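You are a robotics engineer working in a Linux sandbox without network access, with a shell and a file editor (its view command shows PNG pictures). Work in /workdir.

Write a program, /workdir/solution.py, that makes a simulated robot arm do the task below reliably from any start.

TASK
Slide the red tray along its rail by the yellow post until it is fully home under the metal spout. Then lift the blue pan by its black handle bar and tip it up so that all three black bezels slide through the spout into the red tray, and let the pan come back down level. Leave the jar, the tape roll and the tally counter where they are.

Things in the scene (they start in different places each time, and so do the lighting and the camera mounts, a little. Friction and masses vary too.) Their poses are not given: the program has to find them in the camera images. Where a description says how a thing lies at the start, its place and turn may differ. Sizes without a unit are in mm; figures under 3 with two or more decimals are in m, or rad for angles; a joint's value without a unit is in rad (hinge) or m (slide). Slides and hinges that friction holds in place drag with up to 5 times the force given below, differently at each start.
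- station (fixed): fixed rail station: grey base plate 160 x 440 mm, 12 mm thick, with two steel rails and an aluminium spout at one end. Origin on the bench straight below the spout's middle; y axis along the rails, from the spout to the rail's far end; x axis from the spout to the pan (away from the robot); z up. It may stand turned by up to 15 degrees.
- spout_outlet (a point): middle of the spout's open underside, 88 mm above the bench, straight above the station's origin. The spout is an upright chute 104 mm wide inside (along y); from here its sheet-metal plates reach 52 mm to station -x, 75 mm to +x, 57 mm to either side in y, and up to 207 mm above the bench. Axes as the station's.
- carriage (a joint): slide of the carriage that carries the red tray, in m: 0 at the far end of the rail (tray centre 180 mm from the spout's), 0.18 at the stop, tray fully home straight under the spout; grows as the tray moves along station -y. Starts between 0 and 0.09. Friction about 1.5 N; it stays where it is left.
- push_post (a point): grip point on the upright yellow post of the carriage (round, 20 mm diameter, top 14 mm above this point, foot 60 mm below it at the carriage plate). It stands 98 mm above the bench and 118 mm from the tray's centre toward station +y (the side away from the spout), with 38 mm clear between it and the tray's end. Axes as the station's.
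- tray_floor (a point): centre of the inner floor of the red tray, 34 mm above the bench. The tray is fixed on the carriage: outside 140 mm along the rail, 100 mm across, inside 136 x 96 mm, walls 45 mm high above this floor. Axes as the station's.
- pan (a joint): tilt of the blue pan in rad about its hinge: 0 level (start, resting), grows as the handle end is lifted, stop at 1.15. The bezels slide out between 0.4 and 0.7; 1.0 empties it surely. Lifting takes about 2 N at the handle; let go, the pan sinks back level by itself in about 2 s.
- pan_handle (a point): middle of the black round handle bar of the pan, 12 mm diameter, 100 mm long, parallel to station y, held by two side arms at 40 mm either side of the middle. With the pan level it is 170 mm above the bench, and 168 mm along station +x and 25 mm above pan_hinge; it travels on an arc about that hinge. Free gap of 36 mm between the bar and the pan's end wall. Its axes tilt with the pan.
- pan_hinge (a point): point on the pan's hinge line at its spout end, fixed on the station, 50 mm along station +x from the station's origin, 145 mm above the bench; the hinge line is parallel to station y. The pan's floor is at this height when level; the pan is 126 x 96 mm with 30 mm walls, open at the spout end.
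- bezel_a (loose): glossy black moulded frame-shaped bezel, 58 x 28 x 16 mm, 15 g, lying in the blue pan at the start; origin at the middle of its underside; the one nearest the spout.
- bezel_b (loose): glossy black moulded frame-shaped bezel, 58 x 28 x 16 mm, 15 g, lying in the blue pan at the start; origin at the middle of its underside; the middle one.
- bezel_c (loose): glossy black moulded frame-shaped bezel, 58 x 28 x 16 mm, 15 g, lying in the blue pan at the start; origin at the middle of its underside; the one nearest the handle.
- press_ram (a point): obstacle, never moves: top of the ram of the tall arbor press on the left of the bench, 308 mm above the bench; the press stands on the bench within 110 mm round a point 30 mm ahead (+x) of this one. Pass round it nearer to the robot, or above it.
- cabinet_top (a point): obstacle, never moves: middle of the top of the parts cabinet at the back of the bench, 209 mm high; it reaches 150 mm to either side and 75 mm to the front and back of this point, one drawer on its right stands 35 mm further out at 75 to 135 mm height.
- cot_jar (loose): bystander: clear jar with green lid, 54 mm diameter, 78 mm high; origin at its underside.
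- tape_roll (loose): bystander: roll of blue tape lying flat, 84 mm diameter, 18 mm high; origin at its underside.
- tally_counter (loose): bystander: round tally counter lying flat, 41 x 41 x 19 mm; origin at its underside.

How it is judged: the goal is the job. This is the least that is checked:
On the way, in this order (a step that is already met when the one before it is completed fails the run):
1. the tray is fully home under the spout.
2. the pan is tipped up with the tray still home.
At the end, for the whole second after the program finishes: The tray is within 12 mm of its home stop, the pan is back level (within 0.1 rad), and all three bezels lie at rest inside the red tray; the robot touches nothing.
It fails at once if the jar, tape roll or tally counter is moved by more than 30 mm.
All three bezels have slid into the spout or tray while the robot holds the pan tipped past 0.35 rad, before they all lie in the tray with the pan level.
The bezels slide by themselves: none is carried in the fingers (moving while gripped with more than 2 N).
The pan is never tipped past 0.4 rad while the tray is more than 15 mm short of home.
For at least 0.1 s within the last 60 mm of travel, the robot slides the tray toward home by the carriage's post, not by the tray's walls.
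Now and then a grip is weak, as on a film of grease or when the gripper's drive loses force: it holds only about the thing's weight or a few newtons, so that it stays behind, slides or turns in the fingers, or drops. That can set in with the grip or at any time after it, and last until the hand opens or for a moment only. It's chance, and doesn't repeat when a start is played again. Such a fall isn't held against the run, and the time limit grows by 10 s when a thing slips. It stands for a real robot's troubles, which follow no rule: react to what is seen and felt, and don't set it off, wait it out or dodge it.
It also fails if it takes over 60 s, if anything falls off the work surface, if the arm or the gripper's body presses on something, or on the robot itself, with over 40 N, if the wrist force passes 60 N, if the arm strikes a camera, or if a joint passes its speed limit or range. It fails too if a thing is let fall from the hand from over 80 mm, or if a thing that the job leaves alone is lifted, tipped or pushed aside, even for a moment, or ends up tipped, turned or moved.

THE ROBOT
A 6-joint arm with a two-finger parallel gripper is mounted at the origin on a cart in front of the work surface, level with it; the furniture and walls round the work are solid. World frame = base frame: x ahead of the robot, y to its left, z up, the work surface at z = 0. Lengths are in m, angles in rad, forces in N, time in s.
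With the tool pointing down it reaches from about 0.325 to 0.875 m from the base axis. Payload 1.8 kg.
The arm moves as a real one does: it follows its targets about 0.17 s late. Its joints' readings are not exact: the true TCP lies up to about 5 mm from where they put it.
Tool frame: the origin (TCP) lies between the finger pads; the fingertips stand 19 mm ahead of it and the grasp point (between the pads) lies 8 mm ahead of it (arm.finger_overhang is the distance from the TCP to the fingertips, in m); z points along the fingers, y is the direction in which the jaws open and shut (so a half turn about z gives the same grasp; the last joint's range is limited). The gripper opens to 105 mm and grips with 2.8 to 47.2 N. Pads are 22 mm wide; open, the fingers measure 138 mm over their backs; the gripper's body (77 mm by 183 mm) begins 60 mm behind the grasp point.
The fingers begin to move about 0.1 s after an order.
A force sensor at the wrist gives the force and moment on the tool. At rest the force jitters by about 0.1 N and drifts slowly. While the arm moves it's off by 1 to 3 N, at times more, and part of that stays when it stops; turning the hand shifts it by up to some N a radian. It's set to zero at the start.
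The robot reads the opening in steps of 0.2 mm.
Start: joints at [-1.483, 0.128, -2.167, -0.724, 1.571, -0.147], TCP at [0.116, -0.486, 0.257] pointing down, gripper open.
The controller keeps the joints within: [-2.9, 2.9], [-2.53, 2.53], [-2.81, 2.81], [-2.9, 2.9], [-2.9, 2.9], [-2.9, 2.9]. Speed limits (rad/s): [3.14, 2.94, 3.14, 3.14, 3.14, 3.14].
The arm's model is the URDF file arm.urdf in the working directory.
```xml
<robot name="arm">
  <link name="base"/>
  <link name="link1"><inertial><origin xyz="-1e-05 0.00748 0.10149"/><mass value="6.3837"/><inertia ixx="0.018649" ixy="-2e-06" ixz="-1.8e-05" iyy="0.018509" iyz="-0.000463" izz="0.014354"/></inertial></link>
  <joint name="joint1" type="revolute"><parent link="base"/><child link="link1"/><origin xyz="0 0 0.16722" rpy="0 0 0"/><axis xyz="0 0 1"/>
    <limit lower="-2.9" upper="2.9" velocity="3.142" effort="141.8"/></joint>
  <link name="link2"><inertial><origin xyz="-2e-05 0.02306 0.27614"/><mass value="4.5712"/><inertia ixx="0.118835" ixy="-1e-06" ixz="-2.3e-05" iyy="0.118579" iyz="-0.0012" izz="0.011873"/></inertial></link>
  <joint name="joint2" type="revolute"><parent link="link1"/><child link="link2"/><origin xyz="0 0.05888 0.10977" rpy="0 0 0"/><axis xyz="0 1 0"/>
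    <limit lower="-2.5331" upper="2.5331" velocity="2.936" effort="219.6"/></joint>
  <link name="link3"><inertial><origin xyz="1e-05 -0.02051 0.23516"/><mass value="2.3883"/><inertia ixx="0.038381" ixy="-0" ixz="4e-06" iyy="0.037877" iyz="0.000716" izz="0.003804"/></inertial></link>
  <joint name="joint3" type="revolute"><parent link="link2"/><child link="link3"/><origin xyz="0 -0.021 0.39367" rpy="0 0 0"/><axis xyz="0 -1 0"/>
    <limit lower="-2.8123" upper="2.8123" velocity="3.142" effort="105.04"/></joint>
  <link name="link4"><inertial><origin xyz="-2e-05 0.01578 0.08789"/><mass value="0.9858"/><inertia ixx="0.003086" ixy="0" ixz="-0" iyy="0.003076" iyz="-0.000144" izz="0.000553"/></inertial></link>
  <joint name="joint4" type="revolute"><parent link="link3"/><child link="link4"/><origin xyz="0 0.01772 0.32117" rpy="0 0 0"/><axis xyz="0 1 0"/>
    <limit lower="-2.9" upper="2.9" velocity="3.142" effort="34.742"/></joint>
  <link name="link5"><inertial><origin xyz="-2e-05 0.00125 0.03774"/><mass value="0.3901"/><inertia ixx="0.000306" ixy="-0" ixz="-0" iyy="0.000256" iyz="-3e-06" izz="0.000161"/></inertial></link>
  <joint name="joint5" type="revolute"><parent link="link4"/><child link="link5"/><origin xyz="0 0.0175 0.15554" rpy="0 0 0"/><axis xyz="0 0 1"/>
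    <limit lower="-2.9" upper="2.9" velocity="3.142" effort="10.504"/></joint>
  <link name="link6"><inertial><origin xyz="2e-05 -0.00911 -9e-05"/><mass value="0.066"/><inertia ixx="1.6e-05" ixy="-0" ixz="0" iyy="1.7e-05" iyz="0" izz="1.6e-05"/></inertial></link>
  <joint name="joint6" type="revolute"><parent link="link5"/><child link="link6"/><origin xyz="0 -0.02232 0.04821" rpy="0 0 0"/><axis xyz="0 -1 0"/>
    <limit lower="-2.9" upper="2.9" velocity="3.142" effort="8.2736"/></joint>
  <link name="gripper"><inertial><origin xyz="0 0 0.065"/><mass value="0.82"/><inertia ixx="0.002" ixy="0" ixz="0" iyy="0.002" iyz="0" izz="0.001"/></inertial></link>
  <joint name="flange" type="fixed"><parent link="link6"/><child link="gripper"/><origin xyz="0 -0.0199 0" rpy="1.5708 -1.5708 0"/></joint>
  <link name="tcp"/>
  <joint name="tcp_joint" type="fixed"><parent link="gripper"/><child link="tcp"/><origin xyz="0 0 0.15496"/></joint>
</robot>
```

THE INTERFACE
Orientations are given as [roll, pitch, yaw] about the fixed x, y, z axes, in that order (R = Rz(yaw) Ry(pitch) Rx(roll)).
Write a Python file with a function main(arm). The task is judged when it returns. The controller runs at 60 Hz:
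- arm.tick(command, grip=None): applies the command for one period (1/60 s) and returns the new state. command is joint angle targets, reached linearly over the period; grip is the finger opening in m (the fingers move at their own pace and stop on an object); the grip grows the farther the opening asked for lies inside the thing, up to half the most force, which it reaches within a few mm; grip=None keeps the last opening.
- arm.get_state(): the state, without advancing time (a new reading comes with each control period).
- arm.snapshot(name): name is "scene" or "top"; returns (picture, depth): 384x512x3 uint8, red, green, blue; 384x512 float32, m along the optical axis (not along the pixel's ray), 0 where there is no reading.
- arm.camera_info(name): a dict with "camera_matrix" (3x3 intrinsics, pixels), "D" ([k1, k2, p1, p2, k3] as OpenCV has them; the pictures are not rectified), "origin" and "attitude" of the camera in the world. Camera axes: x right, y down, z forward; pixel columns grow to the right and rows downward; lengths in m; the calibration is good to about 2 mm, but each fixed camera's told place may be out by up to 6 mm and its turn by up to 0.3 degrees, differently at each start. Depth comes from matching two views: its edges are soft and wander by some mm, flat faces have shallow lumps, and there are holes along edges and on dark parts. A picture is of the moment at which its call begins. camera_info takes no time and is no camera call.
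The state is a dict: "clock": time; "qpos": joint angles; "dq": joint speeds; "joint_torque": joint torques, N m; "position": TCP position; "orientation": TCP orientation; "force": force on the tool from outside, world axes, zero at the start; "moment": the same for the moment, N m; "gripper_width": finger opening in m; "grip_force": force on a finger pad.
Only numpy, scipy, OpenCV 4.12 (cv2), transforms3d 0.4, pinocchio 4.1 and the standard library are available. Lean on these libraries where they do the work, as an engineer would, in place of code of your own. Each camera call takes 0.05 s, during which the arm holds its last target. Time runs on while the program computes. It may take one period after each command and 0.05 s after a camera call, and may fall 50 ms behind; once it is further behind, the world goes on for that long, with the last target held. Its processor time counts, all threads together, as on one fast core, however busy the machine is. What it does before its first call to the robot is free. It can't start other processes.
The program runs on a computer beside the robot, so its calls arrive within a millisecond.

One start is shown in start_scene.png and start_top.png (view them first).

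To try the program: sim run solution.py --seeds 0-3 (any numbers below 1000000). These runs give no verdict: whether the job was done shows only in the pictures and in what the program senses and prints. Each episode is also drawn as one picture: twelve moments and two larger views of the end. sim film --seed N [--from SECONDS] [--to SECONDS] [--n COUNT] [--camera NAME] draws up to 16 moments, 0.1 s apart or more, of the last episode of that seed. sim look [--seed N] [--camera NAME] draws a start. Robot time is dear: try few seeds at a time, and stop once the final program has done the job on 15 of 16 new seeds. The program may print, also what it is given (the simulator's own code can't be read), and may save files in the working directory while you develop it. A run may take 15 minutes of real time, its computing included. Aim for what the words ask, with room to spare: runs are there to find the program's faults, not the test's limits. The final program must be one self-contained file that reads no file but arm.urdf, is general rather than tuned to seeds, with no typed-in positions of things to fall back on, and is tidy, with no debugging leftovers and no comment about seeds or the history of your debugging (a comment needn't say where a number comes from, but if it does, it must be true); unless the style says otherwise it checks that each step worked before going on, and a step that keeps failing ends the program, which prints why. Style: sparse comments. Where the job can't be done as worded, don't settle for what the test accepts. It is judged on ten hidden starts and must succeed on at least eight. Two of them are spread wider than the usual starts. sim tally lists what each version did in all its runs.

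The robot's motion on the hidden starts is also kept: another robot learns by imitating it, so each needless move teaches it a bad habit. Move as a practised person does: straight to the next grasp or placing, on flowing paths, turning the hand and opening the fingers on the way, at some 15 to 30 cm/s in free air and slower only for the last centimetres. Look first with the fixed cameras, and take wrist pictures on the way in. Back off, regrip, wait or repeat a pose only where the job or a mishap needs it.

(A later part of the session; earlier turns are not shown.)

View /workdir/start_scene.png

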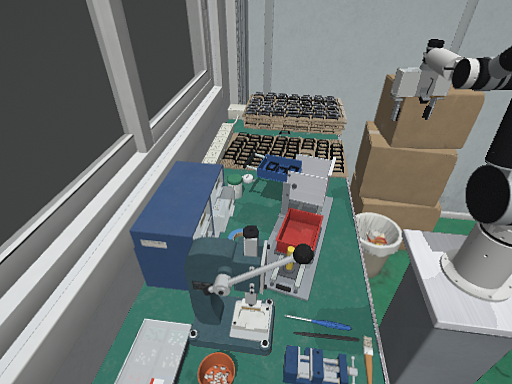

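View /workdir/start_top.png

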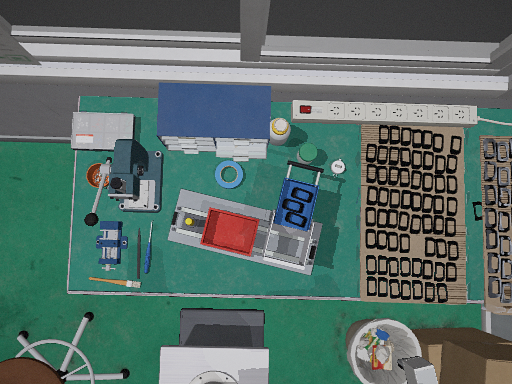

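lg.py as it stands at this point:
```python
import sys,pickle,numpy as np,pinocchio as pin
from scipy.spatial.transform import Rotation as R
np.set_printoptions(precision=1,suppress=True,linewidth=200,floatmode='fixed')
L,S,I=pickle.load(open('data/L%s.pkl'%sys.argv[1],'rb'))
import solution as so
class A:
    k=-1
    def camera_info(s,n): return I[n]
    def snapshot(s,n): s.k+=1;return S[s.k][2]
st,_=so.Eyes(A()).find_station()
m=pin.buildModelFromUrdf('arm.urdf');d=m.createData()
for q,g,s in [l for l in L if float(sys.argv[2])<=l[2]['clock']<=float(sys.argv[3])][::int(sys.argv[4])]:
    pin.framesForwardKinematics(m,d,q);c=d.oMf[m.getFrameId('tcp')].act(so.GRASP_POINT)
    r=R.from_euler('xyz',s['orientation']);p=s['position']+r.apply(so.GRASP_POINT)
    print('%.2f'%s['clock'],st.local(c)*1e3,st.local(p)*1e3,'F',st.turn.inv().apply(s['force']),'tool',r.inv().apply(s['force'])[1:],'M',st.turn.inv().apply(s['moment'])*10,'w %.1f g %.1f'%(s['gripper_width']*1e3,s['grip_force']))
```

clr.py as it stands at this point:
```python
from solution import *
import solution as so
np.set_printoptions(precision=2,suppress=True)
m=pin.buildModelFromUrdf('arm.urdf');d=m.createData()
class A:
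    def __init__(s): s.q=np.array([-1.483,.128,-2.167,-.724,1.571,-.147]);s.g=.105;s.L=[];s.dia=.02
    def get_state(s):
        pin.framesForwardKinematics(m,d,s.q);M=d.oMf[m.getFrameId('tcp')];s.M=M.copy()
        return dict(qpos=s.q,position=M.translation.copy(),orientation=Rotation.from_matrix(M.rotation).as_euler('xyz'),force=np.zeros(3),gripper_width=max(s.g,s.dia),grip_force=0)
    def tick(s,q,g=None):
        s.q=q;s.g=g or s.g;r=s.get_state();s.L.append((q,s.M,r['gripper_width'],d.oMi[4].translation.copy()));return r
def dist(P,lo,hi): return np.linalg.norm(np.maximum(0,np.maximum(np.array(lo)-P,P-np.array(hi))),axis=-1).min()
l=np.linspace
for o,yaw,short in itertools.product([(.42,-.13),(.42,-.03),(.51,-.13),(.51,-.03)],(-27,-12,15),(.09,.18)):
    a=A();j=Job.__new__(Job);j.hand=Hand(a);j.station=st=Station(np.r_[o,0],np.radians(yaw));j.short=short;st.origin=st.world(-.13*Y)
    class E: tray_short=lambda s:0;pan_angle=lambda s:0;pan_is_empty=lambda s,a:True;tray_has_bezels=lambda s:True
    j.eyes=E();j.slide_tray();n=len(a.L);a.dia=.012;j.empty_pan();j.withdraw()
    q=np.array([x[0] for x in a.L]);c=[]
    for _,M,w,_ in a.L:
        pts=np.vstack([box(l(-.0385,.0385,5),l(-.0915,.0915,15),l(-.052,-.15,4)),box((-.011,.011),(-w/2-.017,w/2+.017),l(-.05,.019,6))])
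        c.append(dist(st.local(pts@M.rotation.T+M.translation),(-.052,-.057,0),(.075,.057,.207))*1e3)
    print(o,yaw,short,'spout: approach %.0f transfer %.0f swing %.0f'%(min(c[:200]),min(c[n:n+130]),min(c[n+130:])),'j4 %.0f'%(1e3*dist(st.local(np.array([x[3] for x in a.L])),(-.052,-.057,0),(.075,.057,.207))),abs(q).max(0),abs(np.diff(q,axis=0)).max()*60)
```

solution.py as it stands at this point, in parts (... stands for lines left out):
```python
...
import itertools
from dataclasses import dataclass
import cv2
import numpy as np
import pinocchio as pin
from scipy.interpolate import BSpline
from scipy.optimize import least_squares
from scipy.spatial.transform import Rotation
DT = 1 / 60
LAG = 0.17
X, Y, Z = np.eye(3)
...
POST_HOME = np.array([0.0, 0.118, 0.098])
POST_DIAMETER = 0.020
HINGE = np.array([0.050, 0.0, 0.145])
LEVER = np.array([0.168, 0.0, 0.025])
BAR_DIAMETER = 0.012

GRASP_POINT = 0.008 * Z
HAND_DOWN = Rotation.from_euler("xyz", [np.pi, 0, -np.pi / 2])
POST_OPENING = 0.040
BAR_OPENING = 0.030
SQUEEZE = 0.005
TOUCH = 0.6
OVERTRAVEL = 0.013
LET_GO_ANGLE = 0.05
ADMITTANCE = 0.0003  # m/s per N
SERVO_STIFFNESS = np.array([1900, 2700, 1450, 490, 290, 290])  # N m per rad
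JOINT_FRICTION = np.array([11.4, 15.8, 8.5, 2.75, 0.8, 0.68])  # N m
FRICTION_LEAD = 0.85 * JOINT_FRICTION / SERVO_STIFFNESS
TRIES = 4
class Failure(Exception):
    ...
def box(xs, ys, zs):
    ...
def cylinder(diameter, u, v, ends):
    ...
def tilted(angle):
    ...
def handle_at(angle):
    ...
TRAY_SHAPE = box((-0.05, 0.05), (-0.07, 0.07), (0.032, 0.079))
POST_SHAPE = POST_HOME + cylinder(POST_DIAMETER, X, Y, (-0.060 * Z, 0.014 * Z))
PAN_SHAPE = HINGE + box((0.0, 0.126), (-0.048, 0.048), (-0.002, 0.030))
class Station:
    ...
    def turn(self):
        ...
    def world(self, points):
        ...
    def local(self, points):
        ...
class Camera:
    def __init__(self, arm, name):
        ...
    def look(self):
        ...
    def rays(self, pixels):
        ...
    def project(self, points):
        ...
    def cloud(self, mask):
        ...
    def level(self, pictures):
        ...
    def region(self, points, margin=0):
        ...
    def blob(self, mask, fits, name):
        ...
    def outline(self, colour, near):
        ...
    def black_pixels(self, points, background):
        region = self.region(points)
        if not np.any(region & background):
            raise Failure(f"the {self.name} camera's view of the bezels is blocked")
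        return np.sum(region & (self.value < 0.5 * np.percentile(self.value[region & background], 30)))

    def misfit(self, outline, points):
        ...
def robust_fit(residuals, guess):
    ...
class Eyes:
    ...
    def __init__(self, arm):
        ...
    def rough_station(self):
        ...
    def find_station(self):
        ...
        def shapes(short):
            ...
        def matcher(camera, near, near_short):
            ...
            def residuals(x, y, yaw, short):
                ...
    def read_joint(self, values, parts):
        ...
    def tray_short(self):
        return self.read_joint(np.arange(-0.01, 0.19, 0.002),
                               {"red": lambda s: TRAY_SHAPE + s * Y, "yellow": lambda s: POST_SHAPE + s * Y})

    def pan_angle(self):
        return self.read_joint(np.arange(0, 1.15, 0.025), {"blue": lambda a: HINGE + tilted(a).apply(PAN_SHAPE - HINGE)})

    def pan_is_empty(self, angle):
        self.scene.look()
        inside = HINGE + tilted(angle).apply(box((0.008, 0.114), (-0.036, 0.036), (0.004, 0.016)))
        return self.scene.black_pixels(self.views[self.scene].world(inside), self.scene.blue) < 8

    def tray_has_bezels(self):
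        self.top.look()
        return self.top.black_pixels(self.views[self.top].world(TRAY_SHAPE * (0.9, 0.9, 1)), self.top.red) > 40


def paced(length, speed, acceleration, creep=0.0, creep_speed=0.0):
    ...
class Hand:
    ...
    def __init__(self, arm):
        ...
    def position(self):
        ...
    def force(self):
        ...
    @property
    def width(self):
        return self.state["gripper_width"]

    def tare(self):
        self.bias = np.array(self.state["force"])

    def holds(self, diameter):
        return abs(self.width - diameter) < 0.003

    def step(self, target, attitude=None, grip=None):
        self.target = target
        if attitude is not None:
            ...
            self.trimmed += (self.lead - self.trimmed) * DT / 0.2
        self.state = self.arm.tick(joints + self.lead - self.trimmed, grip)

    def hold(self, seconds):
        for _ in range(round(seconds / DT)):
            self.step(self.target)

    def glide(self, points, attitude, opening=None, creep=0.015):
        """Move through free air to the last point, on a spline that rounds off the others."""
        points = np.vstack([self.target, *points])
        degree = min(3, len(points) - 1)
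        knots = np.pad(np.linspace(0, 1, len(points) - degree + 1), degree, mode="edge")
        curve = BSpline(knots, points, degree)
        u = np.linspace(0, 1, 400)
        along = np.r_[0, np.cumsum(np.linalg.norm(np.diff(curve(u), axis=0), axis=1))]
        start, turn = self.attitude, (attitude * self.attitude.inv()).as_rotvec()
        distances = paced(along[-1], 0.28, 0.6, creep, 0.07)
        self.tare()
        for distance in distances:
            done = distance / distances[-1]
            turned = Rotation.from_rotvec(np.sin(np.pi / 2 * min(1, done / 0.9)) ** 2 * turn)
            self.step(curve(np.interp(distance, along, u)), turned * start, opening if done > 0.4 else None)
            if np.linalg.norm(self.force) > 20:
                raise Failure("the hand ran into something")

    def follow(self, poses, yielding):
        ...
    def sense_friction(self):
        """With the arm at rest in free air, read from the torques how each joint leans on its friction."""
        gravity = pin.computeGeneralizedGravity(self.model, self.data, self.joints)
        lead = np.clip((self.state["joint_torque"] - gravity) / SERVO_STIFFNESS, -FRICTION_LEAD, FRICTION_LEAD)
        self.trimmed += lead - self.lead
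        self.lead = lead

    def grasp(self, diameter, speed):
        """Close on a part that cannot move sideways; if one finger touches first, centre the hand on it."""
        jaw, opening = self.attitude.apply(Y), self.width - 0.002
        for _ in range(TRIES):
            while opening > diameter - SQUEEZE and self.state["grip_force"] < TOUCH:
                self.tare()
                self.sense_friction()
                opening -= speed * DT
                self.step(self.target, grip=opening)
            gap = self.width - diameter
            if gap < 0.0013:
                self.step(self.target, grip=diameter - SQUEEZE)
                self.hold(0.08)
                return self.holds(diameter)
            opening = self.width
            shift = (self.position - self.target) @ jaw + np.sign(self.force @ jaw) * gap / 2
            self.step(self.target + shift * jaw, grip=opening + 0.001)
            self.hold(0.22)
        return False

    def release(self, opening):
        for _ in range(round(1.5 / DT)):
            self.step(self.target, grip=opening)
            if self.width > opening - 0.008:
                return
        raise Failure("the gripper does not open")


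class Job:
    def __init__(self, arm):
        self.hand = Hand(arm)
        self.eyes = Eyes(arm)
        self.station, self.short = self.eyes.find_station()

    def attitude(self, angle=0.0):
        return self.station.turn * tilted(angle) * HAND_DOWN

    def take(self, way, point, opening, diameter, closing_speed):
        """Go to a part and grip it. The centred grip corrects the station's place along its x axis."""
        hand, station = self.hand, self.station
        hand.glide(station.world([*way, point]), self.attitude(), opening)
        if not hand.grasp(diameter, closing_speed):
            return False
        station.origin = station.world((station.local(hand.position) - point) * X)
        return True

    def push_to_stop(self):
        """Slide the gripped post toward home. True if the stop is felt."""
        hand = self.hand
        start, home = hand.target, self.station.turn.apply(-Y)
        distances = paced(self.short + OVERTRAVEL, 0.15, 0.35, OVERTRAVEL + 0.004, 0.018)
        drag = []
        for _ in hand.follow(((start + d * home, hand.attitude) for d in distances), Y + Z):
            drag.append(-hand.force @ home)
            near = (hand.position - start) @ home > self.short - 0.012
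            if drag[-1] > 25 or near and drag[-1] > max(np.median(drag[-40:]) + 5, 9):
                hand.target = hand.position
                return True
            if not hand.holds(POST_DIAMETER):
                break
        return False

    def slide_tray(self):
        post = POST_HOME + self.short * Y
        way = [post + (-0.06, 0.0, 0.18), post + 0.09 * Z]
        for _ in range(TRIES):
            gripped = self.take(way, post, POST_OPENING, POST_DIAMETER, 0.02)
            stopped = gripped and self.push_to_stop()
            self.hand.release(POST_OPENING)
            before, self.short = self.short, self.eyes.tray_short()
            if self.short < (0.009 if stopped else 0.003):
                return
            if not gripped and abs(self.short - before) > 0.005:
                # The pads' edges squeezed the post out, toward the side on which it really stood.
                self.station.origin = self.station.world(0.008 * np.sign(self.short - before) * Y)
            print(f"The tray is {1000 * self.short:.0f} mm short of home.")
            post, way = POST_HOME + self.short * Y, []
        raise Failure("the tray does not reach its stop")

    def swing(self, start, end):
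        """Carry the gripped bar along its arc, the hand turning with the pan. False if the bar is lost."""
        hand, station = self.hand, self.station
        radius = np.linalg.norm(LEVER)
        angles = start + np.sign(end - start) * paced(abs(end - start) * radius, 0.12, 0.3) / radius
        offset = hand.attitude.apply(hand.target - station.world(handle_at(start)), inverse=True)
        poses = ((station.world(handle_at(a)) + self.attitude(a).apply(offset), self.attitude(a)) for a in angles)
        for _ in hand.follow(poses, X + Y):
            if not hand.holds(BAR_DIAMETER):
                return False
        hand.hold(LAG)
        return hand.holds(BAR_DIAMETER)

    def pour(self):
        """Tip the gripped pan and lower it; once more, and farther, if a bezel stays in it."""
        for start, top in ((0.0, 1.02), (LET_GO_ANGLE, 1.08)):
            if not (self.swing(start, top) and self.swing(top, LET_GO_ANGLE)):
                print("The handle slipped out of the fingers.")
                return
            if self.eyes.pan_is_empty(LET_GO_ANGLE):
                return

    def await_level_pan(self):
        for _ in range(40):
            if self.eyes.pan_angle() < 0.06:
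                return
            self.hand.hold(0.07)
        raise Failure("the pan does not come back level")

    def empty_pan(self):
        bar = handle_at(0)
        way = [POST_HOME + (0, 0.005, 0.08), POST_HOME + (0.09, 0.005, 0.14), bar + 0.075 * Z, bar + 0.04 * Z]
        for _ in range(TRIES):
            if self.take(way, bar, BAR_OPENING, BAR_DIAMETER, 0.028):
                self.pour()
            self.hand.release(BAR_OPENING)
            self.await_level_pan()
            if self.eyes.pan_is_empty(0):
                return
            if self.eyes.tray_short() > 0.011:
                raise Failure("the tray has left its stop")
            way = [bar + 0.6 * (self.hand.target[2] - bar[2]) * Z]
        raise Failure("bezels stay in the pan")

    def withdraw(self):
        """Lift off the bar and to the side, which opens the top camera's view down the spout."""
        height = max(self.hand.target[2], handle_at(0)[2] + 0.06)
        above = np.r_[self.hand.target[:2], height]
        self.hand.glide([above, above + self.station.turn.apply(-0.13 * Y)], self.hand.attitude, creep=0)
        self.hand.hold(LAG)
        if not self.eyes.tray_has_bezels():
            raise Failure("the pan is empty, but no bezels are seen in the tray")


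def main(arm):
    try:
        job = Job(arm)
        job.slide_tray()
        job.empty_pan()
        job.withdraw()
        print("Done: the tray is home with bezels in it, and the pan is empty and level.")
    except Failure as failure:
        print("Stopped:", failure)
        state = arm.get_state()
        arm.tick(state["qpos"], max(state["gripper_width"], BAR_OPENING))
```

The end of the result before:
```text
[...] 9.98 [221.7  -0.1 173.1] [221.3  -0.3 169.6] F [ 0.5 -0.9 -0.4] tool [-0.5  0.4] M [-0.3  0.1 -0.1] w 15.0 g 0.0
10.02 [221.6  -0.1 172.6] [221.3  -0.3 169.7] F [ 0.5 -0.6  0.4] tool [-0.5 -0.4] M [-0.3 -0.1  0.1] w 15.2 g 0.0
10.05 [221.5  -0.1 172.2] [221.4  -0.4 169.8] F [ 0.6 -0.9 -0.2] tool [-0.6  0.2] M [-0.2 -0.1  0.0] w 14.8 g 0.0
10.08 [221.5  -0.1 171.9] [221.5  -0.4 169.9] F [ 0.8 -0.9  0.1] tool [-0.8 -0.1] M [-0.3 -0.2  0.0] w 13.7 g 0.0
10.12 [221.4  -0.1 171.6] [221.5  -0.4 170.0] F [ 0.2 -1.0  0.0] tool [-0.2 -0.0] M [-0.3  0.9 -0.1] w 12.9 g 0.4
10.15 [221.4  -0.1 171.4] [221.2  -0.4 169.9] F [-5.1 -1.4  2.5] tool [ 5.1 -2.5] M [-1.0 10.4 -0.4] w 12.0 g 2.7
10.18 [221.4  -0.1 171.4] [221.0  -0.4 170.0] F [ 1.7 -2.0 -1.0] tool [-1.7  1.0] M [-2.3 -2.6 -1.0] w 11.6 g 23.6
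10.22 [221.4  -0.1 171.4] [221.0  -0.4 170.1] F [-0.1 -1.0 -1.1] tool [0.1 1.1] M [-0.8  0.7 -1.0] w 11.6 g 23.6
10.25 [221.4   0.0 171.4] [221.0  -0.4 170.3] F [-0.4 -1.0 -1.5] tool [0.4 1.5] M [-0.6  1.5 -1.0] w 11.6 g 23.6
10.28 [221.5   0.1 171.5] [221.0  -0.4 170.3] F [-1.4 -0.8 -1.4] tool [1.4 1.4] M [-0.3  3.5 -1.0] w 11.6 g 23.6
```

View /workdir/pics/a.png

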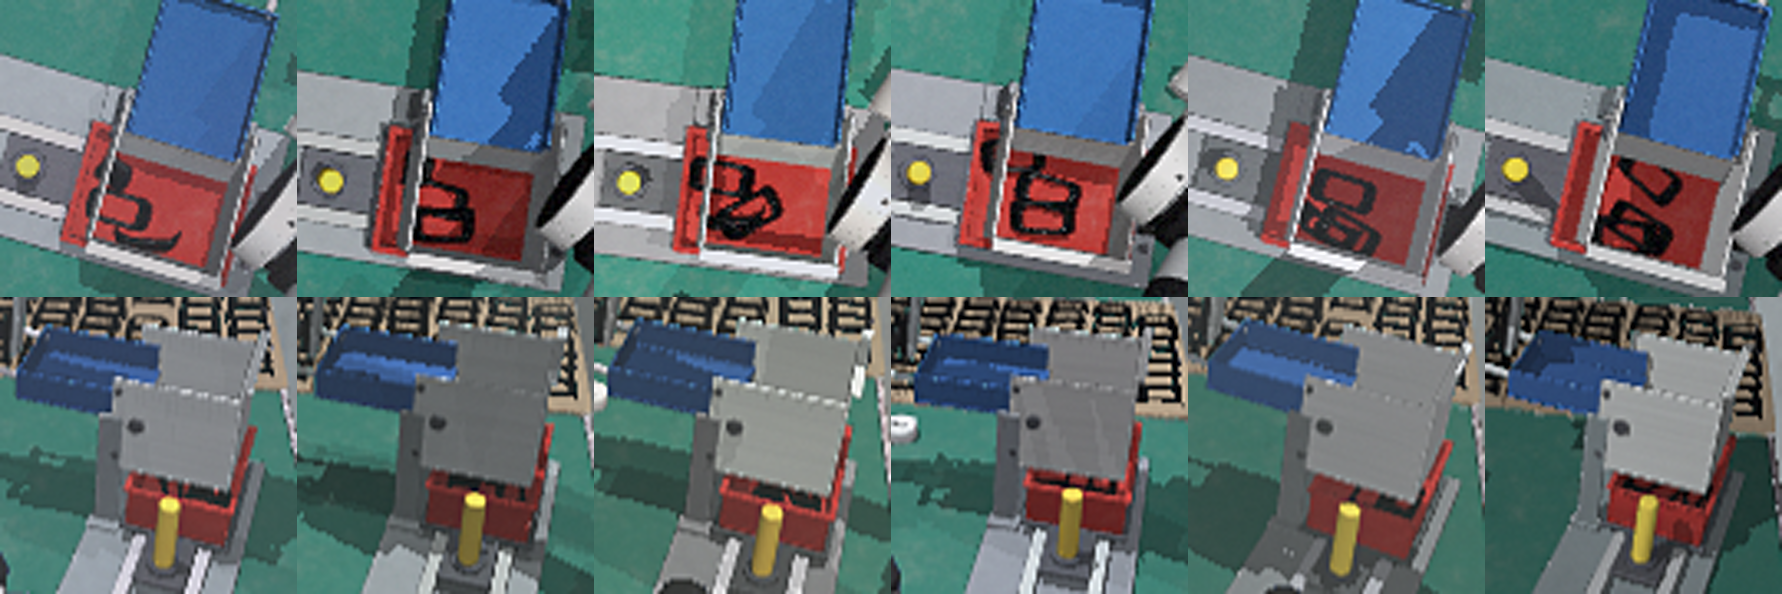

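```bash
cd /workdir; python - <<'E'
s=open('solution.py').read()
def rep(a,b):
    global s
    assert s.count(a)==1,a
    s=s.replace(a,b)
rep(", diameter, closing_speed):",", diameter):")
rep("hand.grasp(diameter, closing_speed)","hand.grasp(diameter)")
rep("def grasp(self, diameter, speed)","def grasp(self, diameter)")
rep("opening -= speed * DT","opening -= CLOSING_SPEED * DT")
rep("POST_DIAMETER, 0.02)","POST_DIAMETER)")
rep("BAR_DIAMETER, 0.028)","BAR_DIAMETER)")
rep("BAR_OPENING = 0.030\n","BAR_OPENING = 0.028\nCLOSING_SPEED = 0.02\n")
rep("self.width - 0.002","self.width - 0.004")
rep("self.value < 0.5 *","self.value < 0.6 *")
open('solution.py','w').write(s)
E
python lg.py 35479 8.6 9.3 3
cat > inj.txt <<'E'

_main2=main
def main(arm):
    mode=int(arm.camera_info('top')['origin'][0]*1e6)%4
    plan={0.02:[.3,.7,1.1,0.][mode],0.012:[.4,.9,2.8,1.4][mode]};print('inject',plan)
    class W:
        g=None;weak=None;t=0
        def __getattr__(s,n): return getattr(arm,n)
        def tick(s,q,g=None):
            if g is not None: s.g=g
            st=arm.get_state();s.t=s.t+1/60 if st['grip_force']>22 else 0
            for d in list(plan):
                if abs(st['gripper_width']-d)<.002 and s.t>plan[d]+.05: s.weak=d;del plan[d];s.n=0
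            if s.weak:
                s.n+=st['grip_force']<.15
                if s.g>s.weak or s.n>14: s.weak=None
            return arm.tick(q,s.weak+.0002 if s.weak else s.g)
    _main2(W())
E
cat solution.py wrap.txt inj.txt > inj.py; sim run inj.py --seeds 0-4 | grep -v -e release -e grasp | awk '!/pan_angle/||n++%4==0'
```

```text
8.60 [219.5   1.2 199.0] [208.3  20.5 231.6] F [ 1.5 -0.9  3.1] tool [-1.5 -3.1] M [-0.9 -1.0 -0.1] w 30.0 g 0.0
8.65 [220.3   0.7 192.6] [211.6  15.9 221.4] F [ 2.0 -0.6  0.4] tool [-2.0 -0.4] M [-0.7 -0.3 -0.2] w 30.0 g 0.0
8.70 [220.8   0.4 187.5] [213.6  12.9 211.1] F [ 1.6 -2.0 -1.7] tool [-1.6  1.7] M [-0.6 -0.3 -0.1] w 30.0 g 0.0
8.75 [221.1   0.3 183.5] [215.1  11.1 202.3] F [ 0.7 -1.8 -0.6] tool [-0.7  0.6] M [-0.5 -0.1 -0.1] w 30.0 g 0.0
8.80 [221.3   0.2 180.2] [216.6   9.5 195.6] F [ 0.2 -1.6 -0.3] tool [-0.2  0.3] M [-0.2 -0.2 -0.0] w 30.0 g 0.0
8.85 [221.5   0.2 176.9] [218.2   7.9 190.8] F [ 1.0 -0.5 -0.5] tool [-1.0  0.5] M [-0.3 -0.2  0.0] w 30.0 g 0.0
8.90 [221.6   0.1 173.7] [219.5   6.3 186.9] F [ 0.6 -1.2 -0.1] tool [-0.6  0.1] M [-0.3 -0.1 -0.1] w 30.0 g 0.0
8.95 [221.7   0.1 171.3] [220.7   4.8 183.7] F [ 0.6 -0.9  0.4] tool [-0.6 -0.4] M [-0.3 -0.1 -0.0] w 30.0 g 0.0
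9.00 [221.8   0.1 170.1] [221.7   3.4 180.7] F [ 0.7 -0.3 -0.3] tool [-0.7  0.3] M [-0.4  0.0  0.0] w 30.0 g 0.0
9.05 [221.9   0.1 169.8] [222.5   2.3 178.1] F [ 0.6 -0.7 -0.4] tool [-0.6  0.4] M [-0.3 -0.0 -0.1] w 30.0 g 0.0
9.10 [221.9   0.0 169.8] [222.9   1.4 175.8] F [ 0.8 -1.0 -1.2] tool [-0.8  1.2] M [-0.3 -0.1 -0.0] w 30.0 g 0.0
9.15 [221.9   0.0 169.9] [223.2   0.8 174.1] F [ 1.1 -1.0 -0.4] tool [-1.1  0.4] M [-0.3  0.0 -0.1] w 30.0 g 0.0
9.20 [222.0   0.0 169.9] [223.4   0.3 173.1] F [ 0.6 -0.9 -0.4] tool [-0.6  0.4] M [-0.3 -0.0 -0.0] w 28.7 g 0.0
9.25 [222.0   0.0 169.9] [223.5   0.0 172.7] F [ 0.3 -1.0 -0.4] tool [-0.3  0.4] M [-0.2  0.1 -0.0] w 27.0 g 0.0
9.30 [222.0   0.0 169.9] [223.6  -0.2 172.7] F [ 0.2 -1.1  0.0] tool [-0.2 -0.0] M [-0.3  0.1 -0.1] w 25.3 g 0.0
seed 0: ran (19.67 s, 0.06 s of it while the program computed)
  peaks (forces smoothed over 0.04 s; joint_speed as a share of its limit): {'wrist_N': 23.23, 'joint_speed': 0.42}
  printed:
    inject {0.02: 1.1, 0.012: 2.8}
    0.25 find_station (Station(origin=array([ 0.44189401, -0.2060529 ,  0.        ]), yaw=np.float64(-0.2224298959442708)), np.float64(0.125306807908393)) w 105.3 Fmax 0.0 
    3.52 glide None w 40.1 Fmax 5.0 
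    4.92 take True w 19.4 Fmax 26.1 [ 439.8 -205.6    0. ]
    6.97 push_to_stop False w 16.7 Fmax 23.8 
    7.25 tray_short 0.012 w 37.6 Fmax 0.0 
    The tray is 12 mm short of home.
    7.80 glide None w 40.1 Fmax 4.1 
    8.82 take True w 19.4 Fmax 11.5 [ 440.  -205.6    0. ]
    9.35 push_to_stop True w 19.4 Fmax 16.6 
    9.62 tray_short 0.0 w 37.8 Fmax 0.0 
    11.68 glide None w 28.1 Fmax 5.6 
    12.48 take True w 11.6 Fmax 8.8 [ 440.5 -205.7    0. ]
    14.60 swing True w 11.6 Fmax 8.9 
    16.65 swing True w 12.2 Fmax 11.8 
    16.70 black_pixels 0 w 12.2 Fmax 0.0 
    16.93 pan_angle 0.0 w 25.7 Fmax 0.0 
    16.98 black_pixels 0 w 27.2 Fmax 0.0 
    18.10 glide None w 28.1 Fmax 4.6 
    18.32 black_pixels 228 w 28.1 Fmax 0.0 
    Done: the tray is home with bezels in it, and the pan is empty and level.
    data/Lc2145.pkl
seed 1: ran (19.88 s)
  peaks (forces smoothed over 0.04 s; joint_speed as a share of its limit): {'wrist_N': 16.1, 'joint_speed': 0.41}
  printed:
    inject {0.02: 1.1, 0.012: 2.8}
    0.25 find_station (Station(origin=array([ 0.45945675, -0.17881589,  0.        ]), yaw=np.float64(-0.11445451525173657)), np.float64(0.1679347649482184)) w 105.3 Fmax 0.0 
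    3.72 glide None w 40.1 Fmax 4.0 
    4.72 take True w 19.4 Fmax 9.7 [ 459.9 -178.9    0. ]
    6.48 push_to_stop False w 16.7 Fmax 11.4 
    6.77 tray_short 0.044 w 37.6 Fmax 0.0 
    The tray is 44 mm short of home.
    7.50 glide None w 40.1 Fmax 3.0 
    8.53 take True w 19.4 Fmax 6.5 [ 459.8 -178.9    0. ]
    9.58 push_to_stop True w 19.4 Fmax 13.3 
    9.85 tray_short 0.002 w 37.8 Fmax 0.0 
    11.92 glide None w 28.1 Fmax 4.3 
    12.75 take True w 11.6 Fmax 4.3 [ 460.1 -178.9    0. ]
    14.87 swing True w 11.6 Fmax 13.1 
    16.92 swing True w 12.2 Fmax 10.0 
    16.97 black_pixels 2 w 12.2 Fmax 0.0 
    17.25 black_pixels 2 w 27.2 Fmax 0.0 
    18.37 glide None w 28.1 Fmax 2.7 
    18.58 black_pixels 259 w 28.1 Fmax 0.0 
    Done: the tray is home with bezels in it, and the pan is empty and level.
    data/L0638e.pkl
seed 2: ran (17.95 s)
  peaks (forces smoothed over 0.04 s; joint_speed as a share of its limit): {'wrist_N': 30.65, 'joint_speed': 0.42}
  printed:
    inject {0.02: 1.1, 0.012: 2.8}
    0.25 find_station (Station(origin=array([ 0.42272555, -0.22629883,  0.        ]), yaw=np.float64(-0.3307097578582506)), np.float64(0.09573579330504496)) w 105.3 Fmax 0.0 
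    3.37 glide None w 40.1 Fmax 3.6 
    4.73 take True w 19.4 Fmax 26.5 [ 421.4 -225.8    0. ]
    5.90 push_to_stop True w 19.4 Fmax 32.7 
    6.15 tray_short 0.002 w 37.1 Fmax 0.0 
    8.22 glide None w 28.1 Fmax 4.1 
    9.43 take True w 11.6 Fmax 12.6 [ 422.3 -226.1    0. ]
    11.55 swing True w 11.6 Fmax 11.9 
    13.60 swing True w 12.2 Fmax 11.2 
    13.65 black_pixels 12 w 12.2 Fmax 0.0 
    15.08 swing False w 8.7 Fmax 8.9 
    The handle slipped out of the fingers.
    15.40 black_pixels 2 w 27.2 Fmax 0.0 
    16.43 glide None w 28.1 Fmax 3.2 
    16.65 black_pixels 264 w 28.1 Fmax 0.0 
    Done: the tray is home with bezels in it, and the pan is empty and level.
    data/Lb5ddb.pkl
seed 3: ran (16.43 s)
  peaks (forces smoothed over 0.04 s; joint_speed as a share of its limit): {'wrist_N': 22.5, 'joint_speed': 0.37}
  printed:
    inject {0.02: 0.3, 0.012: 0.4}
    0.25 find_station (Station(origin=array([ 0.44539355, -0.20437525,  0.        ]), yaw=np.float64(-0.20464029913748125)), np.float64(0.1521364883917284)) w 105.3 Fmax 0.0 
    3.60 glide None w 40.1 Fmax 3.2 
    5.00 take True w 19.4 Fmax 30.5 [ 443.1 -203.9    0. ]
    6.00 push_to_stop False w 16.7 Fmax 10.3 
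    6.28 tray_short 0.144 w 37.6 Fmax 0.0 
    The tray is 144 mm short of home.
    7.33 glide None w 40.1 Fmax 2.4 
    8.38 take True w 19.4 Fmax 2.4 [ 443.2 -203.9    0. ]
    10.23 push_to_stop True w 19.4 Fmax 13.2 
    10.50 tray_short -0.002 w 37.8 Fmax 0.0 
    12.57 glide None w 28.1 Fmax 3.1 
    13.40 take True w 11.6 Fmax 9.5 [ 443.1 -203.9    0. ]
    14.40 swing False w 8.7 Fmax 9.6 
    The handle slipped out of the fingers.
    14.72 black_pixels 91 w 27.2 Fmax 0.0 
    14.77 tray_short 0.0 w 27.6 Fmax 0.0 
    Stopped: the path is beyond the arm's joint limits
    data/L3c18c.pkl
seed 4: ran (15.63 s)
  peaks (forces smoothed over 0.04 s; joint_speed as a share of its limit): {'wrist_N': 18.55, 'joint_speed': 0.38}
  printed:
    inject {0.02: 0.3, 0.012: 0.4}
    0.25 find_station (Station(origin=array([ 0.44398538, -0.2133702 ,  0.        ]), yaw=np.float64(-0.28486755402159863)), np.float64(0.09664983783528451)) w 105.3 Fmax 0.0 
    3.43 glide None w 40.1 Fmax 5.5 
    4.80 take True w 19.4 Fmax 13.4 [ 444.4 -213.5    0. ]
    5.85 push_to_stop False w 16.7 Fmax 13.5 
    6.13 tray_short 0.078 w 37.6 Fmax 0.0 
    The tray is 78 mm short of home.
    7.05 glide None w 40.1 Fmax 4.1 
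    8.10 take True w 19.4 Fmax 4.1 [ 444.5 -213.5    0. ]
    9.43 push_to_stop True w 19.4 Fmax 18.9 
    9.70 tray_short 0.0 w 37.8 Fmax 0.0 
    11.77 glide None w 28.1 Fmax 4.3 
    12.60 take True w 11.6 Fmax 4.3 [ 444.8 -213.6    0. ]
    13.60 swing False w 8.7 Fmax 4.9 
    The handle slipped out of the fingers.
    13.87 pan_angle 0.0 w 25.7 Fmax 0.0 
    13.92 black_pixels 69 w 27.2 Fmax 0.0 
    13.97 tray_short 0.002 w 27.6 Fmax 0.0 
    Stopped: the path is beyond the arm's joint limits
    data/L63a8d.pkl
seed 0 drawn, picture: /workdir/pics/film_36_0.png
seed 1 drawn, picture: /workdir/pics/film_36_1.png
seed 2 drawn, picture: /workdir/pics/film_36_2.png
seed 3 drawn, picture: /workdir/pics/film_36_3.png
seed 4 drawn, picture: /workdir/pics/film_36_4.png
5 run
```

```bash
cd /workdir; python lg.py c2145 3.0 3.9 4; cat > pe.py <<'E'
import sys,pickle,glob,numpy as np,cv2,solution as so
o=[]
for f in sorted(glob.glob('data/L*.pkl')):
    L,S,I=pickle.load(open(f,'rb'))
    class A:
        k=-1
        def camera_info(s,n): return I[n]
        def snapshot(s,n): s.k+=1;return S[s.k][2]
    a=A();e=so.Eyes(a);e.find_station();c=e.scene;T=np.array([l[2]['clock'] for l in L])
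    ks=[k for k in range(5,len(S)) if S[k][1]=='scene' and L[abs(T-S[k][0]).argmin()][2]['gripper_width']<.013][:1]
    out=[]
    for k,ang in [(4,0)]+[(k,.05) for k in ks]:
        a.k=k-1;c.look();P=e.views[c].world(so.HINGE+so.tilted(ang).apply(so.box((0.008,0.114),(-0.036,0.036),(0.004,0.016))))
        r=c.region(P);ref=np.percentile(c.value[r&c.blue],30);out.append([int((r&(c.value<t*ref)).sum()) for t in(.5,.55,.6,.7)])
        if k>4:
            im=S[k][2][0][...,::-1].copy();im[r&(c.value<.65*ref)]=(0,255,255);im[r&~(cv2.erode(np.uint8(r),np.ones((3,3)))>0),2]+=70
            v,u=np.argwhere(r).mean(0).astype(int);o.append(cv2.resize(im[v-25:v+25,u-35:u+35],None,fx=5,fy=5,interpolation=0))
    print(f,out)
o+=[o[0]*0]*4
cv2.imwrite('pics/a.png',np.vstack([np.hstack(o[i:i+4]) for i in(0,4,8)]))
E
python pe.py
```

View /workdir/pics/a.png

```text
3.00 [ -3.9 241.6 136.3] [-19.4 228.4 172.2] F [ 3.2 -2.2  1.0] tool [-3.2 -0.9] M [ 0.2 -1.4 -0.0] w 40.1 g 0.0
3.07 [ -3.6 242.4 124.8] [-14.2 234.8 157.9] F [3.4 0.7 0.3] tool [-3.4 -0.3] M [ 0.0 -1.4  0.1] w 40.1 g 0.0
3.13 [ -4.5 242.6 115.6] [-10.9 238.7 144.1] F [ 3.7 -0.3 -0.1] tool [-3.7  0.1] M [-0.0 -1.6  0.0] w 40.1 g 0.0
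3.20 [ -3.0 242.9 110.6] [ -9.6 240.7 131.8] F [ 3.2 -1.1 -0.6] tool [-3.2  0.6] M [-0.1 -1.2  0.1] w 40.1 g 0.0
3.27 [ -2.0 243.0 106.3] [ -8.3 241.9 122.5] F [ 3.7 -0.5  0.2] tool [-3.7 -0.2] M [-0.2 -1.2 -0.0] w 40.1 g 0.0
3.33 [ -1.3 243.1 102.1] [ -7.1 242.4 115.9] F [ 3.7 -0.9 -0.8] tool [-3.7  0.8] M [-0.2 -1.1  0.0] w 40.1 g 0.0
3.40 [ -0.9 243.1  99.1] [ -5.8 242.8 111.0] F [ 2.9 -1.0  0.3] tool [-2.9 -0.4] M [-0.2 -1.0  0.1] w 40.1 g 0.0
3.47 [ -0.6 243.2  97.9] [ -4.9 243.0 106.8] F [ 3.1 -0.4  0.2] tool [-3.1 -0.2] M [-0.2 -1.1  0.1] w 40.1 g 0.0
3.53 [ -0.4 243.2  97.8] [ -4.3 243.0 102.8] F [ 3.7 -0.3 -1.0] tool [-3.7  1.0] M [-0.2 -1.0  0.0] w 40.1 g 0.0
3.60 [ -0.3 243.2  97.8] [ -3.2 243.2 100.2] F [ 2.9 -0.5 -0.9] tool [-2.9  0.9] M [-0.4 -0.9 -0.1] w 40.1 g 0.0
3.67 [ -0.2 243.3  97.9] [ -2.3 243.3  98.9] F [ 3.2 -0.7 -0.5] tool [-3.2  0.5] M [-0.3 -1.0  0.1] w 37.1 g 0.0
3.73 [ -0.2 243.3  97.9] [ -1.5 243.4  98.7] F [ 3.3 -0.5 -0.3] tool [-3.3  0.2] M [-0.3 -1.0  0.0] w 34.8 g 0.0
3.80 [ -0.1 243.3  97.9] [ -0.9 243.5  98.8] F [ 3.4 -0.7  0.1] tool [-3.4 -0.1] M [-0.2 -1.1 -0.0] w 33.3 g 0.0
3.87 [ -0.1 243.3  98.0] [ -0.5 243.6  98.9] F [ 3.4 -0.6 -0.1] tool [-3.4  0.1] M [-0.2 -1.0  0.0] w 31.9 g 0.0
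data/L0638e.pkl [[84, 91, 101, 112], [1, 2, 2, 2]]
data/L11126.pkl [[38, 41, 46, 57], [1, 2, 2, 2]]
data/L35479.pkl [[47, 56, 64, 79], [0, 1, 1, 3]]
data/L3c18c.pkl [[62, 75, 85, 93]]
data/L42709.pkl [[64, 70, 81, 94], [0, 1, 1, 3]]
data/L63a8d.pkl [[44, 53, 63, 76]]
data/L6e533.pkl [[32, 34, 41, 47], [1, 1, 2, 3]]
data/La51d6.pkl [[50, 67, 76, 86], [0, 0, 0, 3]]
data/Lb5ddb.pkl [[70, 75, 89, 120], [0, 3, 12, 31]]
data/Lc2145.pkl [[60, 74, 81, 103], [0, 0, 0, 1]]
data/Lcaff1.pkl [[68, 84, 102, 123], [0, 0, 0, 2]]
data/Lfbd61.pkl [[77, 80, 90, 110], [1, 4, 8, 51]]
```

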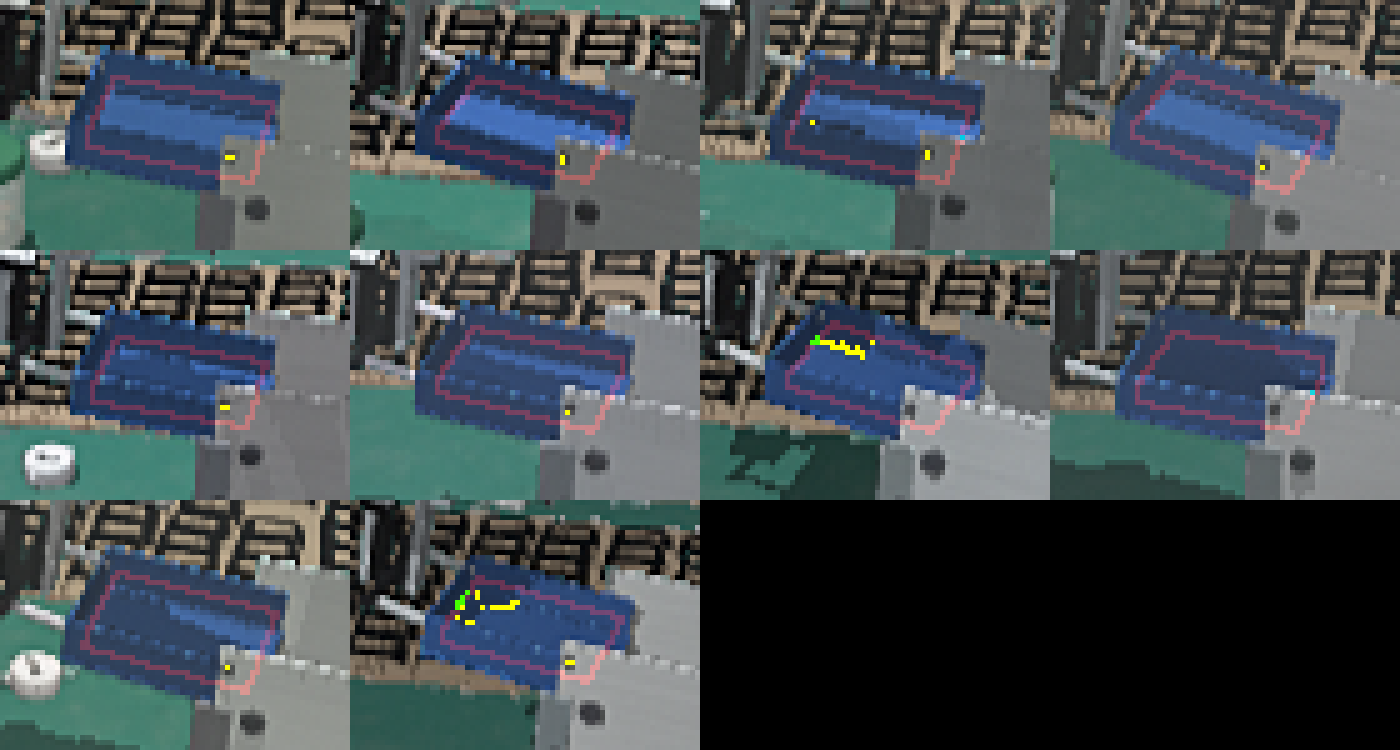

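```bash
cd /workdir; python - <<'E'
s=open('solution.py').read()
def rep(a,b):
    global s
    assert s.count(a)==1,a
    s=s.replace(a,b)
def between(a,b,new):
    global s
    i=s.index(a);s=s[:i]+new+s[s.index(b,i):]
rep("self.value < 0.6 *","self.value < 0.5 *")
rep("POST_OPENING = 0.040","POST_OPENING = 0.058")
rep("BAR_OPENING = 0.028","BAR_OPENING = 0.032")
rep("def grasp(self, diameter)","def grasp(self, diameter, doubt)")
rep("self.width - 0.004","diameter + 2 * doubt")
rep("hand.grasp(diameter)","hand.grasp(diameter, self.doubt)")
rep("self.width > opening - 0.008","self.width > 0.6 * opening")
rep("self.eyes.find_station()\n","self.eyes.find_station()\n        self.doubt = 0.009\n")
rep("- point) * X)\n","- point) * X)\n        self.doubt = 0.006\n")
rep("        distances = paced(along[-1], 0.28, 0.6, creep, 0.07)\n","""        length = max(along[-1], 0.4 * np.linalg.norm(turn))
        distances = paced(length, 0.28, 0.6, creep, 0.07)
""")
rep("np.interp(distance, along, u)","np.interp(done * along[-1], along, u)")
rep("opening=None, creep=0.015","opening=None, creep=0.02")
between("    def pan_is_empty","    def tray_has",'''    def pan_is_empty(self, camera, angle=0.0):
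        camera.look()
        inside = HINGE + tilted(angle).apply(box((0.008, 0.114), (-0.036, 0.036), (0.004, 0.016)))
        return camera.black_pixels(self.views[camera].world(inside), camera.blue) < (25 if camera is self.top else 7)

''')
between("    def pour(","    def await_level",'''    def pour(self):
        """Tip the gripped pan and lower it; once more, and farther, if a bezel stays in it. False if the bar is lost."""
        for start, top in ((0.0, 1.02), (LET_GO_ANGLE, 1.08)):
            if not (self.swing(start, top) and self.swing(top, LET_GO_ANGLE)):
                print("The handle slipped out of the fingers.")
                return False
            if self.eyes.pan_is_empty(self.eyes.scene, LET_GO_ANGLE):
                break
        return True

''')
between("    def empty_pan(","def main",'''    def withdraw(self):
        """Lift off the bar and to the side, which opens the top camera's view of the pan and the tray."""
        above = np.r_[self.hand.target[:2], max(self.hand.target[2], handle_at(0)[2] + 0.06)]
        aside = self.station.world(handle_at(0) + (0, -0.13, 0.06))
        self.hand.glide([above, aside], self.attitude(), creep=0)
        self.hand.hold(LAG)

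    def empty_pan(self):
        eyes, bar = self.eyes, handle_at(0)
        descent = [bar + (0.004, 0, 0.075), bar + (0.004, 0, 0.04)]
        way = [POST_HOME + (0, 0.008, 0.08), POST_HOME + (0.09, 0.008, 0.14), *descent]
        for _ in range(TRIES):
            poured = self.take(way, bar, BAR_OPENING, BAR_DIAMETER) and self.pour()
            self.hand.release(BAR_OPENING)
            self.await_level_pan()
            way = [bar + 0.6 * (self.hand.target[2] - bar[2]) * Z]
            if poured or eyes.pan_is_empty(eyes.scene):
                self.withdraw()
                if eyes.pan_is_empty(eyes.top):
                    return
                way = descent
            if eyes.tray_short() > 0.011:
                raise Failure("the tray has left its stop")
        raise Failure("bezels stay in the pan")


''')
rep("        job.withdraw()\n",'''        if not job.eyes.tray_has_bezels():
            raise Failure("the pan is empty, but no bezels are seen in the tray")
''')
open('solution.py','w').write(s)
c=open('clr.py').read()
c=c.replace("pan_is_empty=lambda s,a:True","top=scene=0;pan_is_empty=lambda s,*a:True").replace(";j.withdraw()","").replace("j.short=short","j.short=short;j.doubt=.009")
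open('clr.py','w').write(c)
i=open('inj.txt').read()
i=i.replace("[.3,.7,1.1,0.]","[99,.7,99,0.]").replace("[.4,.9,2.8,1.4]","[.4,.9,.65,1.4]")
open('inj.txt','w').write(i)
E
python clr.py | cut -c1-75 | sort -k7 -n | head -4; cat solution.py wrap.txt inj.txt > inj.py; sim run inj.py --seeds 2,3,5,6 | grep -v -e release -e grasp -e find_st| awk '!/pan_angle/||n++%3==0'
```

```text
seed 2: ran (20.63 s)
  peaks (forces smoothed over 0.04 s; joint_speed as a share of its limit): {'wrist_N': 30.14, 'joint_speed': 0.64}
  printed:
    inject {0.02: 99, 0.012: 0.65}
    3.42 glide None w 58.0 Fmax 3.6 
    4.88 take True w 19.4 Fmax 28.3 [ 421.4 -225.8    0. ]
    6.07 push_to_stop True w 19.4 Fmax 31.7 
    6.35 tray_short 0.002 w 46.4 Fmax 0.0 
    8.48 glide None w 32.1 Fmax 4.0 
    9.27 take True w 11.6 Fmax 8.4 [ 422.2 -226.1    0. ]
    10.52 swing False w 8.7 Fmax 7.4 
    The handle slipped out of the fingers.
    10.78 pan_angle 0.0 w 28.5 Fmax 0.0 
    10.83 black_pixels 58 w 30.8 Fmax 0.0 
    10.88 tray_short 0.002 w 31.6 Fmax 0.0 
    12.63 glide None w 32.1 Fmax 3.2 
    13.48 take True w 11.6 Fmax 3.2 [ 422.3 -226.1    0. ]
    15.60 swing True w 11.6 Fmax 9.8 
    17.65 swing True w 11.6 Fmax 14.4 
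    17.70 black_pixels 0 w 11.6 Fmax 0.0 
    19.07 glide None w 32.1 Fmax 2.6 
    19.28 black_pixels 0 w 32.1 Fmax 0.0 
    19.33 black_pixels 206 w 32.1 Fmax 0.0 
    Done: the tray is home with bezels in it, and the pan is empty and level.
    data/Lb5ddb.pkl
seed 3: ran (37.55 s, 0.07 s of it while the program computed)
  peaks (forces smoothed over 0.04 s; joint_speed as a share of its limit): {'wrist_N': 18.81, 'joint_speed': 0.6}
  printed:
    inject {0.02: 99, 0.012: 0.4}
    3.67 glide None w 58.0 Fmax 3.2 
    5.15 take True w 19.4 Fmax 26.4 [ 443.1 -203.9    0. ]
    7.22 push_to_stop True w 19.4 Fmax 15.1 
    7.50 tray_short 0.0 w 46.4 Fmax 0.0 
    9.63 glide None w 32.1 Fmax 3.5 
    10.47 take True w 11.6 Fmax 13.3 [ 443.1 -203.9    0. ]
    11.48 swing False w 8.7 Fmax 13.2 
    The handle slipped out of the fingers.
    11.80 black_pixels 72 w 30.8 Fmax 0.0 
    11.85 tray_short 0.0 w 31.6 Fmax 0.0 
    13.37 glide None w 32.1 Fmax 2.3 
    14.22 take True w 11.6 Fmax 2.7 [ 443.  -203.9    0. ]
    16.33 swing True w 11.6 Fmax 9.2 
    18.38 swing True w 11.6 Fmax 13.3 
    18.43 black_pixels 1 w 11.6 Fmax 0.0 
    18.67 pan_angle 0.0 w 27.6 Fmax 0.0 
    19.80 glide None w 32.1 Fmax 2.9 
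    20.02 black_pixels 37 w 32.1 Fmax 0.0 
    20.07 tray_short 0.0 w 32.1 Fmax 0.0 
    21.43 glide None w 32.1 Fmax 3.2 
    22.27 take True w 11.6 Fmax 3.9 [ 443.  -203.9    0. ]
    24.38 swing True w 11.6 Fmax 11.5 
    26.43 swing True w 11.6 Fmax 9.7 
    26.48 black_pixels 1 w 11.6 Fmax 0.0 
    27.85 glide None w 32.1 Fmax 3.2 
    28.07 black_pixels 43 w 32.1 Fmax 0.0 
    28.12 tray_short 0.0 w 32.1 Fmax 0.0 
    29.48 glide None w 32.1 Fmax 2.5 
    30.32 take True w 11.6 Fmax 4.9 [ 443.1 -203.9    0. ]
    32.43 swing True w 11.6 Fmax 12.2 
    34.48 swing True w 11.6 Fmax 8.7 
    34.53 black_pixels 1 w 11.6 Fmax 0.0 
    35.90 glide None w 32.1 Fmax 2.9 
    36.12 black_pixels 35 w 32.1 Fmax 0.0 
    36.17 tray_short 0.0 w 32.1 Fmax 0.0 
    Stopped: bezels stay in the pan
    data/L3c18c.pkl
seed 5: ran (20.38 s)
  peaks (forces smoothed over 0.04 s; joint_speed as a share of its limit): {'wrist_N': 21.75, 'joint_speed': 0.43}
  printed:
    inject {0.02: 0.0, 0.012: 1.4}
    3.63 glide None w 58.0 Fmax 3.9 
    5.13 take True w 19.4 Fmax 26.2 [ 417.5 -215.     0. ]
    6.03 push_to_stop False w 16.7 Fmax 7.6 
    6.33 tray_short 0.16 w 45.2 Fmax 0.0 
    The tray is 160 mm short of home.
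    7.40 glide None w 58.0 Fmax 3.1 
    8.25 take True w 19.4 Fmax 3.1 [ 417.5 -215.     0. ]
    10.03 push_to_stop True w 19.4 Fmax 13.6 
    10.32 tray_short 0.002 w 46.4 Fmax 0.0 
    12.45 glide None w 32.1 Fmax 4.7 
    13.23 take True w 11.6 Fmax 9.2 [ 418.2 -215.2    0. ]
    15.35 swing True w 12.2 Fmax 10.5 
    17.40 swing True w 12.2 Fmax 14.3 
    17.45 black_pixels 1 w 12.2 Fmax 0.0 
    17.68 pan_angle 0.0 w 28.1 Fmax 0.0 
    18.82 glide None w 32.1 Fmax 5.0 
    19.03 black_pixels 0 w 32.1 Fmax 0.0 
    19.08 black_pixels 242 w 32.1 Fmax 0.0 
    Done: the tray is home with bezels in it, and the pan is empty and level.
    data/L11126.pkl
seed 6: ran (17.97 s)
  peaks (forces smoothed over 0.04 s; joint_speed as a share of its limit): {'wrist_N': 21.76, 'joint_speed': 0.43}
  printed:
    inject {0.02: 99, 0.012: 0.4}
    3.80 glide None w 58.0 Fmax 4.1 
    5.28 take True w 19.4 Fmax 27.9 [ 432.8 -184.4    0. ]
    7.20 push_to_stop True w 19.4 Fmax 13.5 
    7.48 tray_short 0.002 w 46.4 Fmax 0.0 
    9.62 glide None w 32.1 Fmax 4.4 
    10.83 take True w 11.6 Fmax 26.9 [ 431.8 -184.1    0. ]
    12.95 swing True w 12.2 Fmax 7.7 
    15.00 swing True w 12.2 Fmax 14.2 
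    15.05 black_pixels 0 w 12.2 Fmax 0.0 
    16.40 glide None w 32.1 Fmax 3.9 
    16.62 black_pixels 0 w 32.1 Fmax 0.0 
    16.67 black_pixels 223 w 32.1 Fmax 0.0 
    Done: the tray is home with bezels in it, and the pan is empty and level.
    data/La51d6.pkl
seed 2 drawn, picture: /workdir/pics/film_40_2.png
seed 3 drawn, picture: /workdir/pics/film_40_3.png
seed 5 drawn, picture: /workdir/pics/film_40_5.png
seed 6 drawn, picture: /workdir/pics/film_40_6.png
4 run
Traceback (most recent call last):
  File "/workdir/clr.py", line 17, in <module>
    j.eyes=E();j.slide_tray();n=len(a.L);a.dia=.012;j.empty_pan()
               ~~~~~~~~~~~~^^
  File "/workdir/solution.py", line 425, in slide_tray
    gripped = self.take(way, post, POST_OPENING, POST_DIAMETER)
  File "/workdir/solution.py", line 399, in take
    if not hand.grasp(diameter, self.doubt):
           ~~~~~~~~~~^^^^^^^^^^^^^^^^^^^^^^
  File "/workdir/solution.py", line 363, in grasp
    self.sense_friction()
    ~~~~~~~~~~~~~~~~~~~^^
  File "/workdir/solution.py", line 353, in sense_friction
    lead = np.clip((self.state["joint_torque"] - gravity) / SERVO_STIFFNESS, -FRICTION_LEAD, FRICTION_LEAD)
                    ~~~~~~~~~~^^^^^^^^^^^^^^^^
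KeyError: 'joint_torque'
```

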